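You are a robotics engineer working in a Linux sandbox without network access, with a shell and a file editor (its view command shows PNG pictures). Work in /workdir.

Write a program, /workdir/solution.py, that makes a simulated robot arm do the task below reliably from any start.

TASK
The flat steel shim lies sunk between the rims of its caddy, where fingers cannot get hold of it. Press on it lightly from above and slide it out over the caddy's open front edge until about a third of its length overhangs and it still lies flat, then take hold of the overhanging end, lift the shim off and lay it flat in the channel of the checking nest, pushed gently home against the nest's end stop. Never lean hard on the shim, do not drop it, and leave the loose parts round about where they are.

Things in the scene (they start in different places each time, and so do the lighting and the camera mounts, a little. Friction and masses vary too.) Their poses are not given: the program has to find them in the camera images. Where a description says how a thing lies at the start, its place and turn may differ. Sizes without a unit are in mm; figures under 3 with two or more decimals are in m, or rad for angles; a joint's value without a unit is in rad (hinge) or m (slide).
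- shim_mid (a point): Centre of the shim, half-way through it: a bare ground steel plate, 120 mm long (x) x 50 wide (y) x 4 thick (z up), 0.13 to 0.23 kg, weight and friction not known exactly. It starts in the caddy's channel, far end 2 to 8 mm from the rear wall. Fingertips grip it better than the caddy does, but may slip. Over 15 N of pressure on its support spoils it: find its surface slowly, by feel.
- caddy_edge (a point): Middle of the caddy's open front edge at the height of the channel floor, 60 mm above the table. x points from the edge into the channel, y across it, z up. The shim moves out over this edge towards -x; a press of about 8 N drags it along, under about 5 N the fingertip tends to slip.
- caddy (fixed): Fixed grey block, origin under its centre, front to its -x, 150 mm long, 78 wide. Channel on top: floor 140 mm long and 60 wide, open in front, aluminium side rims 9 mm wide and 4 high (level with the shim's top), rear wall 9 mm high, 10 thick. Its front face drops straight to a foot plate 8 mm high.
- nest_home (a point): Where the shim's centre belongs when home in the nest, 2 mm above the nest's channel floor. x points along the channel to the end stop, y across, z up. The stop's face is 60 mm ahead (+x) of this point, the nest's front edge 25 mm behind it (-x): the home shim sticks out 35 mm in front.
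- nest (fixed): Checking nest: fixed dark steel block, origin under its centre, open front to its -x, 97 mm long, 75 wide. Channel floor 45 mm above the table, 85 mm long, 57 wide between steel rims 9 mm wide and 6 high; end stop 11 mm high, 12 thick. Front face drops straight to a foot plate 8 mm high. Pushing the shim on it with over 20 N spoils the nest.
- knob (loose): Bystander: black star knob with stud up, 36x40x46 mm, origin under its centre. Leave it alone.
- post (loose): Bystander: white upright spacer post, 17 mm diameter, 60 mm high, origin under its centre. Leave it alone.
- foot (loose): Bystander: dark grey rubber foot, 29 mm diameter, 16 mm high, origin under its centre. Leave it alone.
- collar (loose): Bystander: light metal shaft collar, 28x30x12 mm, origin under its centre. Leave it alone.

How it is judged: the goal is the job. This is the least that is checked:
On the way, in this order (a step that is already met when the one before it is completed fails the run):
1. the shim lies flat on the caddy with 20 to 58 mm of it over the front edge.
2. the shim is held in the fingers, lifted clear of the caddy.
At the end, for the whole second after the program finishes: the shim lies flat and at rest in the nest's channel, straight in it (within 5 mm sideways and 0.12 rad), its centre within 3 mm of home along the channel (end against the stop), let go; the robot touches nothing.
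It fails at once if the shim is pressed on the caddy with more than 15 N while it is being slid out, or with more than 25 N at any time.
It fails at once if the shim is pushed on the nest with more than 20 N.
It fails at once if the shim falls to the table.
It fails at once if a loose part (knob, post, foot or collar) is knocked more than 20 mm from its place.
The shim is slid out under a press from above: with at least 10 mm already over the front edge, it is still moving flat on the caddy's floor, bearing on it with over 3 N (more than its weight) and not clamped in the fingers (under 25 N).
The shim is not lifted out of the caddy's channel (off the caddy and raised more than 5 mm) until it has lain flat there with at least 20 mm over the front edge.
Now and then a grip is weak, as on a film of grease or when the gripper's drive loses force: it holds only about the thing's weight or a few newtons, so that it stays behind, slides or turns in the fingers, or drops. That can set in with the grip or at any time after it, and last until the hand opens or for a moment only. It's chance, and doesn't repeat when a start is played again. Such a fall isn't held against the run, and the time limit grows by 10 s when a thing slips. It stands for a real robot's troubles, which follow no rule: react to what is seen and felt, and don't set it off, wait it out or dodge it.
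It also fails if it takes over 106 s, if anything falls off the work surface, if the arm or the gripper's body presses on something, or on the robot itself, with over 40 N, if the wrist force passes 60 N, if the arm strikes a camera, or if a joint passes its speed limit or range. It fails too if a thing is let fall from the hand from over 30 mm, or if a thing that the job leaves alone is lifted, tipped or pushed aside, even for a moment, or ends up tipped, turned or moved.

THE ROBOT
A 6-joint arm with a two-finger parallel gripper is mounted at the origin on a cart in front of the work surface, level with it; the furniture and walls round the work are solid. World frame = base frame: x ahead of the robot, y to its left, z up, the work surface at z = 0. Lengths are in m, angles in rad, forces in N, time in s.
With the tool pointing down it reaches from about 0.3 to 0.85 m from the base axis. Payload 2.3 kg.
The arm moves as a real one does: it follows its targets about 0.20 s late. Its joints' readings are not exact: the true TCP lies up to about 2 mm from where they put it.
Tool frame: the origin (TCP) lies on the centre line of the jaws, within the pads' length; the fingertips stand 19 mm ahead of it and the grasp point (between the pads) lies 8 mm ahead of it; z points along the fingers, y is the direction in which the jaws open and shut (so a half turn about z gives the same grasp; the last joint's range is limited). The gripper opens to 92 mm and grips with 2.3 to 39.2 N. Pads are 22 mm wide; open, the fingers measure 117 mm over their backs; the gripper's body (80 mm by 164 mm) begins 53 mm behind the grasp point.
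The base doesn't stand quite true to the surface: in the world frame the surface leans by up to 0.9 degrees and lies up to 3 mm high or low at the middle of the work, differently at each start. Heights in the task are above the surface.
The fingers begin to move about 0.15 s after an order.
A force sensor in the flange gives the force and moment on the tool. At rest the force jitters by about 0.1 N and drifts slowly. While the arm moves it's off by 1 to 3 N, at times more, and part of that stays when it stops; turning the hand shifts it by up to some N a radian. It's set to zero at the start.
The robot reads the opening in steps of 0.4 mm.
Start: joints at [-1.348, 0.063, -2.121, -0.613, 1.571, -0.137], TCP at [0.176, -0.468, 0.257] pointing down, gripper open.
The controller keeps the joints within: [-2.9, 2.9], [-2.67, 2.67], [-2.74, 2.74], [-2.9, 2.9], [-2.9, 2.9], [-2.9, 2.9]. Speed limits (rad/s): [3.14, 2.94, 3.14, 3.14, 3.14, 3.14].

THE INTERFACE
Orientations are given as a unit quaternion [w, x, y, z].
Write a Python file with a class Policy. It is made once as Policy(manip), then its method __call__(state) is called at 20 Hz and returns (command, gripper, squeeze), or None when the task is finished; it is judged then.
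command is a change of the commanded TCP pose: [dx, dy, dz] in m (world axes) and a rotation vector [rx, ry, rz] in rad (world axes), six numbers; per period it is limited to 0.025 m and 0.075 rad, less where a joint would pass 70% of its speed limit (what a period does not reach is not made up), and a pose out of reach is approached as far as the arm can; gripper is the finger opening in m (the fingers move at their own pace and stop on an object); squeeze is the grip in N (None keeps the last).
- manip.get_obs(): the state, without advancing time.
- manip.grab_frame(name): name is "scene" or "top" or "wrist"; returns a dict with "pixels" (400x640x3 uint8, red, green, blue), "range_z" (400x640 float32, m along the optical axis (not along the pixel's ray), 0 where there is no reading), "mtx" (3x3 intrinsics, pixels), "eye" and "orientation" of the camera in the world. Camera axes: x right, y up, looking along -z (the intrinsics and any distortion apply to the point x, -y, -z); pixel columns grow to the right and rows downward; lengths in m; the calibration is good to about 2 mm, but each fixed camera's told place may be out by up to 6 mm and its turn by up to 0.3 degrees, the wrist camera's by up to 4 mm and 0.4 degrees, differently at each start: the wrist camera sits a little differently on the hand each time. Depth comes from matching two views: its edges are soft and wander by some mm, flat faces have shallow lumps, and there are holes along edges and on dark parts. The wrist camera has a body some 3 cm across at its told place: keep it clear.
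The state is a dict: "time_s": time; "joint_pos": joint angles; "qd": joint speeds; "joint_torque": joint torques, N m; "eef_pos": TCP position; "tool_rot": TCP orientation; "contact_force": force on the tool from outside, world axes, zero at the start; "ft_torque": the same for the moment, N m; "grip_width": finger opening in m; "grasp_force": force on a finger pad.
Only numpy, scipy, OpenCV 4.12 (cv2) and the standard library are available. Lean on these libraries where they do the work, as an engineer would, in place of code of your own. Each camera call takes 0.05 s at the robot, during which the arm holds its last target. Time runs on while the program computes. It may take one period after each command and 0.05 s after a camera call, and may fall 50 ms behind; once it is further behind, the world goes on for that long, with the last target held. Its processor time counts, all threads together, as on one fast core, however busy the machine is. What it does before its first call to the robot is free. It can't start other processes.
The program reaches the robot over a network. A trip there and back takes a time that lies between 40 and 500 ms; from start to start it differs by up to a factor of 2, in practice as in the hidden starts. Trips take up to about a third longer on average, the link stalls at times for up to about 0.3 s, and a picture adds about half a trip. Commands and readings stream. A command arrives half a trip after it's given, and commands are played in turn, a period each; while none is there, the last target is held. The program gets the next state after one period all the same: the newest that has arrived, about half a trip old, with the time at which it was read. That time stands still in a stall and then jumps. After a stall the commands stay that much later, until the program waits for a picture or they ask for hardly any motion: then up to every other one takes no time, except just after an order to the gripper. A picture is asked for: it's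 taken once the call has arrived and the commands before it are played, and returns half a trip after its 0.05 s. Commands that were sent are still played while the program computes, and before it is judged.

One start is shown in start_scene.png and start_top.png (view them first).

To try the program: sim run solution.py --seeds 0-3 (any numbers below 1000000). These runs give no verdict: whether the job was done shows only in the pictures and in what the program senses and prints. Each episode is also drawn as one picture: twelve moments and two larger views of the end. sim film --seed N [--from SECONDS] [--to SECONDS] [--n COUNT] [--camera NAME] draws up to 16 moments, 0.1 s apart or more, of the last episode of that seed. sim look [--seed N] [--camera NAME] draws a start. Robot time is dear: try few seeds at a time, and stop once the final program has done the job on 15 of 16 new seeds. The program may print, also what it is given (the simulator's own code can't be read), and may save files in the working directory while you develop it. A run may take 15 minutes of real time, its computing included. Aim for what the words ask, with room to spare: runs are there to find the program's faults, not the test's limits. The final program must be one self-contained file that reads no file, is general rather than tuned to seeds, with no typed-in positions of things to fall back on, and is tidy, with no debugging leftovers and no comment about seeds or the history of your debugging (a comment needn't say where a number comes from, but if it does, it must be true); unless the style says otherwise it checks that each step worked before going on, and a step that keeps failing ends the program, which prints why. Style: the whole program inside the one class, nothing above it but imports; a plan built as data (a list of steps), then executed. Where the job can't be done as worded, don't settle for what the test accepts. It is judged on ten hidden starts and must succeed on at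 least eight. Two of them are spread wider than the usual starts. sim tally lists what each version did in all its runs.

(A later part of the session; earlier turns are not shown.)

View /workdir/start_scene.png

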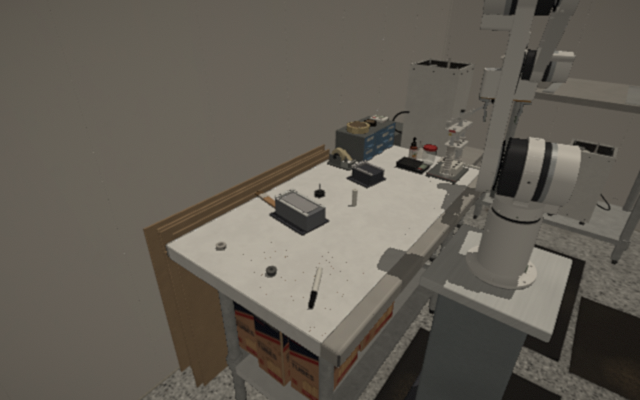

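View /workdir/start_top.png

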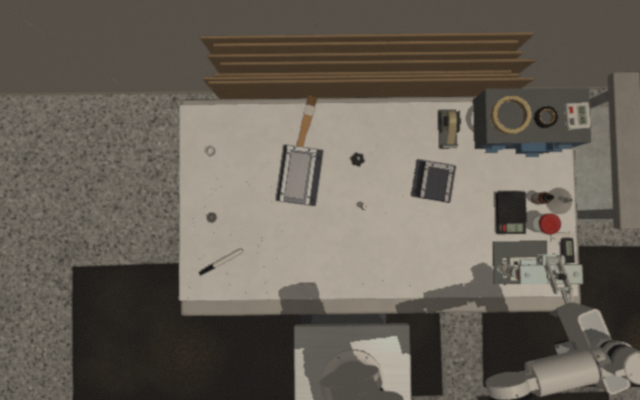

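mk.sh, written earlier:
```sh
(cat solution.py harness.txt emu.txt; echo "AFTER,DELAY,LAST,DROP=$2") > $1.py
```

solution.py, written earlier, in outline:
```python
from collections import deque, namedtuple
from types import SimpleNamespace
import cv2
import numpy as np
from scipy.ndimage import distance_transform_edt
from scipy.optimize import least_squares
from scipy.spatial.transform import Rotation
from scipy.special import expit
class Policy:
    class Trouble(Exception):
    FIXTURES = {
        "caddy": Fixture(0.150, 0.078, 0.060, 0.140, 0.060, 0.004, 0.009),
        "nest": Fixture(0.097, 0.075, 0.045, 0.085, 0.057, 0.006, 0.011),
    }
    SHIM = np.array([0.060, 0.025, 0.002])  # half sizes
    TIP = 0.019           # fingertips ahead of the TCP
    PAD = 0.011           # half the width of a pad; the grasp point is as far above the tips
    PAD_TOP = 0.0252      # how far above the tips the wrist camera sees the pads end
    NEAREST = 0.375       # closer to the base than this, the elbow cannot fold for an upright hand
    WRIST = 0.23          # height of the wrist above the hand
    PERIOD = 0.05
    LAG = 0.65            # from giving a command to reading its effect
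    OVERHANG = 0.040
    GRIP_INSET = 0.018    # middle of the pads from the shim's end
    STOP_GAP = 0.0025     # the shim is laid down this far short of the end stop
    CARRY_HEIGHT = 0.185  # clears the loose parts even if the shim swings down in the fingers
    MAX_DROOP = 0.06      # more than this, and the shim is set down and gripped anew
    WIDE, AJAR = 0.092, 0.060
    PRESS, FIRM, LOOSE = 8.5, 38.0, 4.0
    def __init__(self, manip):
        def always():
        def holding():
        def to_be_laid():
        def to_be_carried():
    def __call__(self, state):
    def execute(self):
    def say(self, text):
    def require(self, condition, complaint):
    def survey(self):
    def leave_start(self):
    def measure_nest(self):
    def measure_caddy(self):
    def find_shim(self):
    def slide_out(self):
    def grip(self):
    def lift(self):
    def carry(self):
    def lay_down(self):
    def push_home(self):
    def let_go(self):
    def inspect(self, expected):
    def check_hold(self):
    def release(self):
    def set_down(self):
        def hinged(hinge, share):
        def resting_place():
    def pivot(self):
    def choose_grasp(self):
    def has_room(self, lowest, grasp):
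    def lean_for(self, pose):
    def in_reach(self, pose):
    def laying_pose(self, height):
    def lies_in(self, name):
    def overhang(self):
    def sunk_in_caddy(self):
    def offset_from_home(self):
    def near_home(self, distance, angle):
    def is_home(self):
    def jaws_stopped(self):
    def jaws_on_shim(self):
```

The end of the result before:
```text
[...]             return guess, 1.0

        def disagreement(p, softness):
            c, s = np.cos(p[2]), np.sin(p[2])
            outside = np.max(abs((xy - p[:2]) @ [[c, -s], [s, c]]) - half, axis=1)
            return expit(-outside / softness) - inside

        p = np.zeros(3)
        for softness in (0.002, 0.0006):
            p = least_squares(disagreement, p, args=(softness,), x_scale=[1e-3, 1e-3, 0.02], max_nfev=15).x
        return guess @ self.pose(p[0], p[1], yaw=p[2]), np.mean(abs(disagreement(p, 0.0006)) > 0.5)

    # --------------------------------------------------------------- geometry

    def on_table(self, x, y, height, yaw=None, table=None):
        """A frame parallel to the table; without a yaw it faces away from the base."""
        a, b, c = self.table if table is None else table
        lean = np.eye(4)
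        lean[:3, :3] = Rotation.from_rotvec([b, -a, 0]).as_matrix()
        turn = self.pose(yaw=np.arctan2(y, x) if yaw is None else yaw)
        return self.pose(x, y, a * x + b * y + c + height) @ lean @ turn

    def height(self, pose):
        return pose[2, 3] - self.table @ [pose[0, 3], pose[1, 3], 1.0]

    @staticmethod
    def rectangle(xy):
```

```bash
cd /workdir; md5sum solution.py; sim run solution.py --seeds 200-207 | grep -v ": done$\|printed:\|drawn"
```

```text
d7ecde45a82d1c7e4cdd90b770943ff8  solution.py
seed 200: ran (73.05 s, 0.62 s of it while the program computed)
  peaks (forces smoothed over 0.04 s; joint_speed as a share of its limit): {'wrist_N': 8.76, 'joint_speed': 0.29}
      24.8 s  overhang 41.8 mm
      29.4 s  lift: the shim has turned in the fingers
      38.8 s  lift: the shim has turned in the fingers
      71.3 s  from home: 0.5 mm along, 0.3 mm across, -0.002 rad
      71.3 s  the shim is home
seed 201: ran (51.71 s, 0.57 s of it while the program computed)
  peaks (forces smoothed over 0.04 s; joint_speed as a share of its limit): {'wrist_N': 8.32, 'joint_speed': 0.29}
      24.7 s  overhang 41.4 mm
      49.9 s  from home: 0.4 mm along, 0.1 mm across, 0.002 rad
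      49.9 s  the shim is home
seed 202: ran (50.06 s, 0.6 s of it while the program computed)
  peaks (forces smoothed over 0.04 s; joint_speed as a share of its limit): {'wrist_N': 9.14, 'joint_speed': 0.34}
      24.2 s  overhang 40.4 mm
      48.3 s  from home: 0.6 mm along, 0.1 mm across, -0.001 rad
      48.3 s  the shim is home
seed 203: ran (51.78 s, 0.37 s of it while the program computed)
  peaks (forces smoothed over 0.04 s; joint_speed as a share of its limit): {'wrist_N': 8.68, 'joint_speed': 0.29}
      25.4 s  overhang 40.5 mm
      49.9 s  from home: 0.5 mm along, -0.1 mm across, 0.001 rad
      49.9 s  the shim is home
seed 204: ran (51.69 s, 0.22 s of it while the program computed)
  peaks (forces smoothed over 0.04 s; joint_speed as a share of its limit): {'wrist_N': 8.45, 'joint_speed': 0.29}
      25.1 s  overhang 40.3 mm
      49.9 s  from home: 0.4 mm along, 0.1 mm across, 0.002 rad
      49.9 s  the shim is home
seed 205: ran (52.97 s, 0.39 s of it while the program computed)
  peaks (forces smoothed over 0.04 s; joint_speed as a share of its limit): {'wrist_N': 8.45, 'joint_speed': 0.29}
      26.0 s  overhang 39.8 mm
      51.2 s  from home: 0.7 mm along, -0.2 mm across, -0.001 rad
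      51.2 s  the shim is home
seed 206: ran (53.33 s, 0.41 s of it while the program computed)
  peaks (forces smoothed over 0.04 s; joint_speed as a share of its limit): {'wrist_N': 7.78, 'joint_speed': 0.28}
      26.0 s  overhang 40.6 mm
      51.5 s  from home: 0.5 mm along, 0.4 mm across, -0.000 rad
      51.5 s  the shim is home
seed 207: ran (52.13 s, 0.85 s of it while the program computed)
  peaks (forces smoothed over 0.04 s; joint_speed as a share of its limit): {'wrist_N': 8.8, 'joint_speed': 0.33}
      25.4 s  overhang 41.6 mm
      50.1 s  from home: 0.3 mm along, 0.0 mm across, 0.003 rad
      50.1 s  the shim is home
8 run
```

```bash
cd /workdir; sim run solution.py --seeds 208-215 | grep -v ": done$\|printed:\|drawn"; ls pics | grep "_2[01][0-9].png"; python3 - <<'E'
import cv2,glob,numpy as np
fs=[glob.glob(f'pics/film_*_{s}.png')[0] for s in range(200,216)]
I=[cv2.imread(f) for f in fs]
W=[cv2.resize(i[675:1125,100:550],(300,300)) for i in I]
cv2.imwrite('m.png',np.vstack([np.hstack(W[k:k+4]) for k in range(0,16,4)]))
S=[np.hstack([cv2.resize(i[y+70:y+190,x+45:x+235],None,fx=1.3,fy=1.3) for x,y in((0,0),(900,450))]) for i in I]
cv2.imwrite('m2.png',np.vstack([np.hstack(S[k:k+4]) for k in range(0,16,4)]))
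T=[i[775:1045,720:1120] for i in I]
cv2.imwrite('m3.png',np.vstack([np.hstack(T[k:k+4]) for k in range(0,16,4)]))
E
sim run solution.py --seeds 200 | grep -v ": done$\|printed:\|drawn"
```

View /workdir/m.png

View /workdir/m2.png

```text
seed 208: ran (51.46 s, 1.02 s of it while the program computed)
  peaks (forces smoothed over 0.04 s; joint_speed as a share of its limit): {'wrist_N': 8.79, 'joint_speed': 0.29}
      25.2 s  overhang 40.4 mm
      49.6 s  from home: 0.3 mm along, -0.2 mm across, 0.003 rad
      49.6 s  the shim is home
seed 209: ran (58.33 s, 0.84 s of it while the program computed)
  peaks (forces smoothed over 0.04 s; joint_speed as a share of its limit): {'wrist_N': 8.38, 'joint_speed': 0.28}
      25.4 s  overhang 40.7 mm
      29.7 s  lift: the shim is no longer in the fingers
      56.6 s  from home: 0.6 mm along, 0.1 mm across, 0.003 rad
      56.6 s  the shim is home
seed 210: ran (75.23 s, 1.79 s of it while the program computed)
  peaks (forces smoothed over 0.04 s; joint_speed as a share of its limit): {'wrist_N': 8.93, 'joint_speed': 0.34}
      26.9 s  overhang 41.7 mm
      32.0 s  lift: the shim has turned in the fingers
      42.5 s  lift: the shim is no longer in the fingers
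      73.4 s  from home: 0.8 mm along, 0.0 mm across, 0.005 rad
      73.4 s  the shim is home
seed 211: ran (53.41 s, 0.33 s of it while the program computed)
  peaks (forces smoothed over 0.04 s; joint_speed as a share of its limit): {'wrist_N': 8.57, 'joint_speed': 0.28}
      27.0 s  overhang 40.2 mm
      51.6 s  from home: 0.3 mm along, 0.1 mm across, -0.004 rad
      51.6 s  the shim is home
seed 212: ran (61.76 s, 0.88 s of it while the program computed)
  peaks (forces smoothed over 0.04 s; joint_speed as a share of its limit): {'wrist_N': 9.13, 'joint_speed': 0.35}
      23.9 s  overhang 40.0 mm
      31.1 s  carry: the shim has turned in the fingers
      57.1 s  push home: did not feel the end stop
      60.0 s  the shim is home
seed 213: ran (50.68 s, 0.4 s of it while the program computed)
  peaks (forces smoothed over 0.04 s; joint_speed as a share of its limit): {'wrist_N': 8.92, 'joint_speed': 0.34}
      26.0 s  overhang 41.7 mm
      48.9 s  from home: 0.3 mm along, 0.0 mm across, 0.003 rad
      48.9 s  the shim is home
seed 214: ran (51.93 s, 0.49 s of it while the program computed)
  peaks (forces smoothed over 0.04 s; joint_speed as a share of its limit): {'wrist_N': 9.28, 'joint_speed': 0.35}
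      25.0 s  overhang 40.1 mm
      50.1 s  from home: 0.6 mm along, -0.2 mm across, 0.001 rad
      50.1 s  the shim is home
seed 215: ran (51.48 s, 0.53 s of it while the program computed)
  peaks (forces smoothed over 0.04 s; joint_speed as a share of its limit): {'wrist_N': 8.85, 'joint_speed': 0.29}
      25.0 s  overhang 40.5 mm
      49.7 s  from home: 0.9 mm along, 0.2 mm across, 0.005 rad
      49.7 s  the shim is home
8 run
film_43_200.png
film_43_201.png
film_43_202.png
film_43_203.png
film_43_204.png
film_43_205.png
film_43_206.png
film_43_207.png
film_51_208.png
film_51_209.png
film_51_210.png
film_51_211.png
film_51_212.png
film_51_213.png
film_51_214.png
film_51_215.png
seed 200: ran (51.28 s, 0.65 s of it while the program computed)
  peaks (forces smoothed over 0.04 s; joint_speed as a share of its limit): {'wrist_N': 8.72, 'joint_speed': 0.29}
      24.9 s  overhang 41.8 mm
      49.5 s  from home: 0.3 mm along, 0.3 mm across, 0.000 rad
      49.5 s  the shim is home
1 run
```

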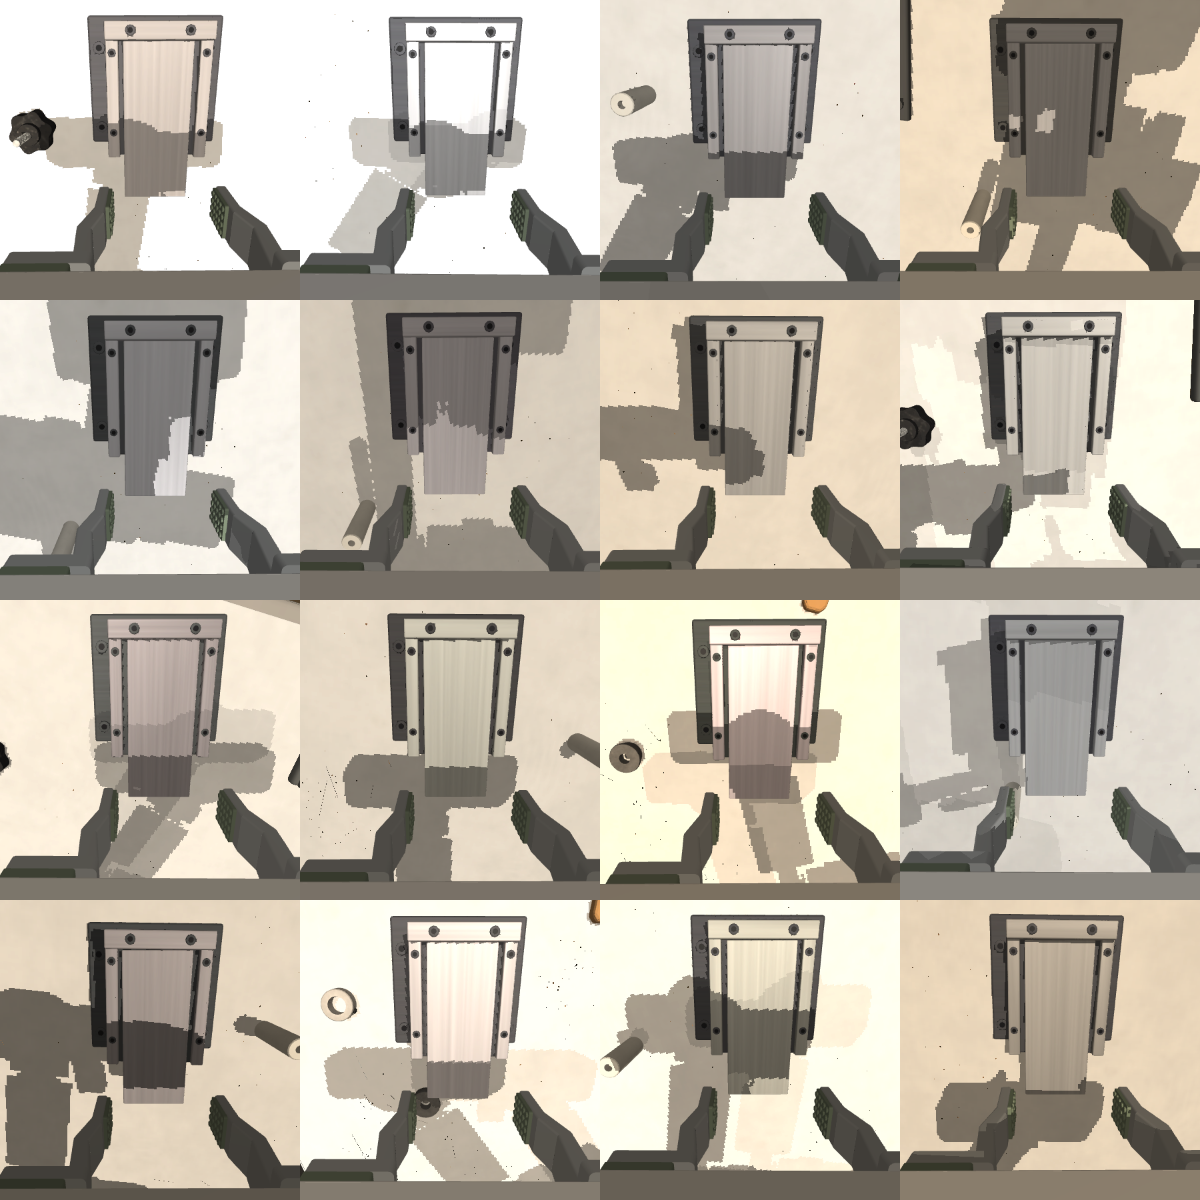

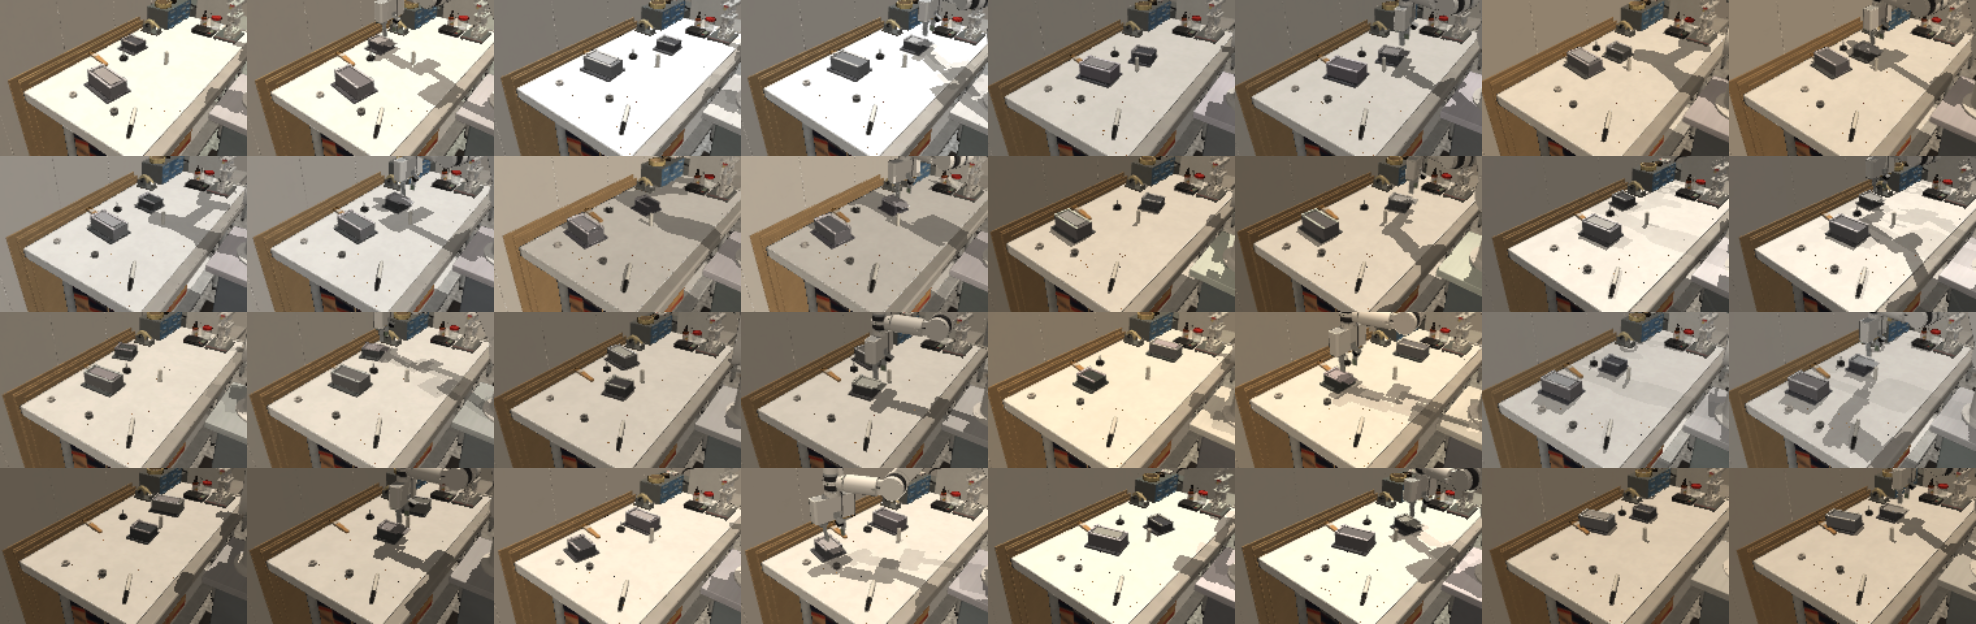

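```bash
cd /workdir; sim film --seed 211 --from 34 --to 52 --n 12 --camera wrist
```

```text
picture: /workdir/pics/part_3_211.png
```

View /workdir/pics/part_3_211.png

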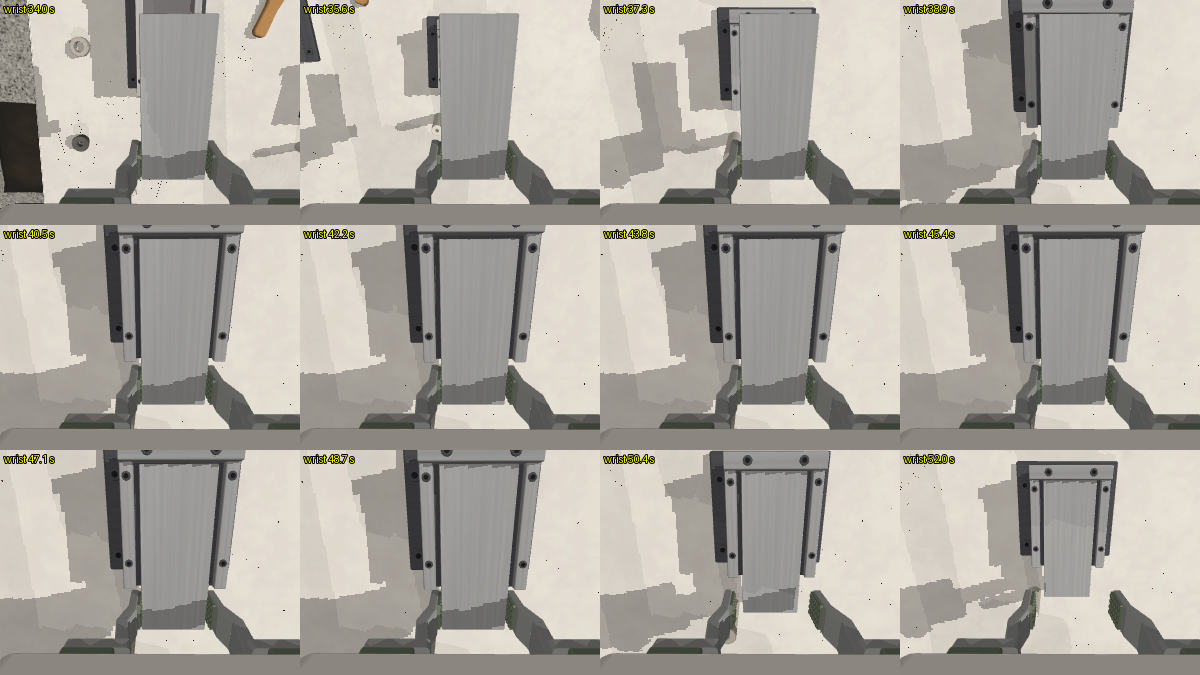

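```bash
cd /workdir; (cat solution.py harness.txt; echo "    def hook(s,st): s.plan[3:]=[]") > eX.py; sim run eX.py --seeds 211 | grep d/r; cat > off8.py <<'E'
import pickle,numpy as np,cv2
from solution import Policy
class M:
    def grab_frame(s,n): return s.f
for r in (5,6,10,11,12,13,14,15,18,19,20,23,24,25):
    fr,L,N,pl,mo=pickle.load(open(f'd/r_{r}.pkl','rb'))
    m=M();p=Policy(m);p.mount=mo;m.f=fr[0][1];p.state=fr[0][2];v=p.capture('top');p.table=v.table
    o=[]
    for name in pl:
        T=p.spot_fixture(v,name);q=p.local(T,v.points);h=cv2.medianBlur(v.heights[v.fill].astype('f4'),3)
        k=v.valid&(h>.04)&(q[...,0]<-.008)&(q[...,0]>-.1)&(abs(q[...,1])<.09)
        if k.sum()>8:o.append((name,(np.median(q[k],0)[:2]*1e3).round()))
    print(r,o)
m.f=fr[2][1];p.state=fr[2][2];v=p.capture('wrist');q=p.local(pl['nest'],v.points)
k=v.solid&~v.robot&(abs(v.heights-.06)<.0015)&(q[...,0]<-.008);print(k.sum(),np.percentile(q[k][:,:2],[2,50,98],axis=0)*1e3)
E
python3 off8.py
```

```text
    d/r_25.pkl [ 0.00203377 -0.00032063  0.02086647] {'caddy': (array([0.56 , 0.266, 0.055]), np.float64(0.11)), 'nest': (array([ 0.531, -0.015,  0.042]), np.float64(0.03))}
5 [('nest', array([-54.,  -2.]))]
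6 []
10 []
11 []
12 []
13 []
14 []
15 []
18 []
19 []
20 []
23 []
24 []
25 [('nest', array([-52.,  48.]))]
365 [[-59.65454418  32.77891484]
 [-51.53548223  39.29353157]
 [-44.74965175  45.79989667]]
```

```bash
cd /workdir; cp solution.py /tmp/prev.py; sed -i -E '/step\("(find shim|grip|lift|carry|lay down|push home|let go)"/s/, 3\),$/, 5),/' solution.py; diff /tmp/prev.py solution.py | grep '^>'; sim run solution.py --seeds 300-302 | grep -v ": done$\|printed:\|drawn"; mkdir -p scratch; mv a1.py a2.py dev.py e[A-Z].py ed.py emu.txt ex1.py fk.py grab.py harness.txt lg.py mk.sh off*.py u.py m*.png o*.txt a.txt d scratch/; rm -rf __pycache__; ls; sim tally | tail -12
```

```text
>             step("find shim", self.find_shim, lambda: self.shim is None, "find shim", 5),
>             step("grip", self.grip, lambda: not self.is_home(), "find shim", 5),
>             step("lift", self.lift, to_be_laid, "find shim", 5),
>             step("carry", self.carry, to_be_carried, "find shim", 5),
>             step("lay down", self.lay_down, to_be_laid, "find shim", 5),
>             step("push home", self.push_home, holding, "find shim", 5),
>             step("let go", self.let_go, holding, "find shim", 5),
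seed 300: ran (54.19 s, 0.72 s of it while the program computed)
  peaks (forces smoothed over 0.04 s; joint_speed as a share of its limit): {'wrist_N': 9.24, 'joint_speed': 0.34}
      26.9 s  overhang 39.6 mm
      52.4 s  from home: 0.6 mm along, -0.6 mm across, 0.002 rad
      52.4 s  the shim is home
seed 301: ran (49.07 s, 0.27 s of it while the program computed)
  peaks (forces smoothed over 0.04 s; joint_speed as a share of its limit): {'wrist_N': 9.58, 'joint_speed': 0.41}
      25.2 s  overhang 40.5 mm
      47.4 s  from home: 0.1 mm along, -0.1 mm across, 0.004 rad
      47.4 s  the shim is home
seed 302: ran (51.2 s, 0.46 s of it while the program computed)
  peaks (forces smoothed over 0.04 s; joint_speed as a share of its limit): {'wrist_N': 8.47, 'joint_speed': 0.3}
      26.2 s  overhang 40.9 mm
      49.4 s  from home: 0.9 mm along, -0.2 mm across, 0.001 rad
      49.4 s  the shim is home
3 run
pics
scratch
solution.py
start_scene.png
start_top.png
version 12, eA.py: 1 runs, on seeds 9; peak wrist force 9 N, highest fall 0 mm, largest shift of a thing to be left alone 0 mm
version 13, eD.py: 1 runs, on seeds 10; peak wrist force 8 N, highest fall 0 mm, largest shift of a thing to be left alone 0 mm
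version 14, eE.py: 1 runs, on seeds 11; peak wrist force 9 N, highest fall 0 mm, largest shift of a thing to be left alone 0 mm
version 15, eL.py: 1 runs, on seeds 2; peak wrist force 9 N, highest fall 0 mm, largest shift of a thing to be left alone 0 mm
version 16, eS.py: 1 runs, on seeds 12; peak wrist force 62 N, highest fall 0 mm, largest shift of a thing to be left alone 0 mm
version 17, eX.py: 1 runs, on seeds 12; peak wrist force 1 N, highest fall 0 mm, largest shift of a thing to be left alone 0 mm
version 18, eS.py: 1 runs, on seeds 12; peak wrist force 10 N, highest fall 0 mm, largest shift of a thing to be left alone 0 mm
version 19, solution.py: 8 runs, on seeds 100-107; peak wrist force 10 N, highest fall 0 mm, largest shift of a thing to be left alone 0 mm
version 20, eX.py: 1 runs, on seeds 107; peak wrist force 1 N, highest fall 0 mm, largest shift of a thing to be left alone 0 mm
version 21, solution.py: 17 runs, on seeds 200-215; peak wrist force 9 N, highest fall 0 mm, largest shift of a thing to be left alone 0 mm
version 22, eX.py: 1 runs, on seeds 211; peak wrist force 1 N, highest fall 0 mm, largest shift of a thing to be left alone 0 mm
version 23, solution.py as it stands: 3 runs, on seeds 300-302; peak wrist force 10 N, highest fall 0 mm, largest shift of a thing to be left alone 0 mm
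```

```bash
cd /workdir; sim tally | head -12
```

```text
versions 1-11: 19 runs
version 12, eA.py: 1 runs, on seeds 9; peak wrist force 9 N, highest fall 0 mm, largest shift of a thing to be left alone 0 mm
version 13, eD.py: 1 runs, on seeds 10; peak wrist force 8 N, highest fall 0 mm, largest shift of a thing to be left alone 0 mm
version 14, eE.py: 1 runs, on seeds 11; peak wrist force 9 N, highest fall 0 mm, largest shift of a thing to be left alone 0 mm
version 15, eL.py: 1 runs, on seeds 2; peak wrist force 9 N, highest fall 0 mm, largest shift of a thing to be left alone 0 mm
version 16, eS.py: 1 runs, on seeds 12; peak wrist force 62 N, highest fall 0 mm, largest shift of a thing to be left alone 0 mm
version 17, eX.py: 1 runs, on seeds 12; peak wrist force 1 N, highest fall 0 mm, largest shift of a thing to be left alone 0 mm
version 18, eS.py: 1 runs, on seeds 12; peak wrist force 10 N, highest fall 0 mm, largest shift of a thing to be left alone 0 mm
version 19, solution.py: 8 runs, on seeds 100-107; peak wrist force 10 N, highest fall 0 mm, largest shift of a thing to be left alone 0 mm
version 20, eX.py: 1 runs, on seeds 107; peak wrist force 1 N, highest fall 0 mm, largest shift of a thing to be left alone 0 mm
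version 21, solution.py: 17 runs, on seeds 200-215; peak wrist force 9 N, highest fall 0 mm, largest shift of a thing to be left alone 0 mm
version 22, eX.py: 1 runs, on seeds 211; peak wrist force 1 N, highest fall 0 mm, largest shift of a thing to be left alone 0 mm
```

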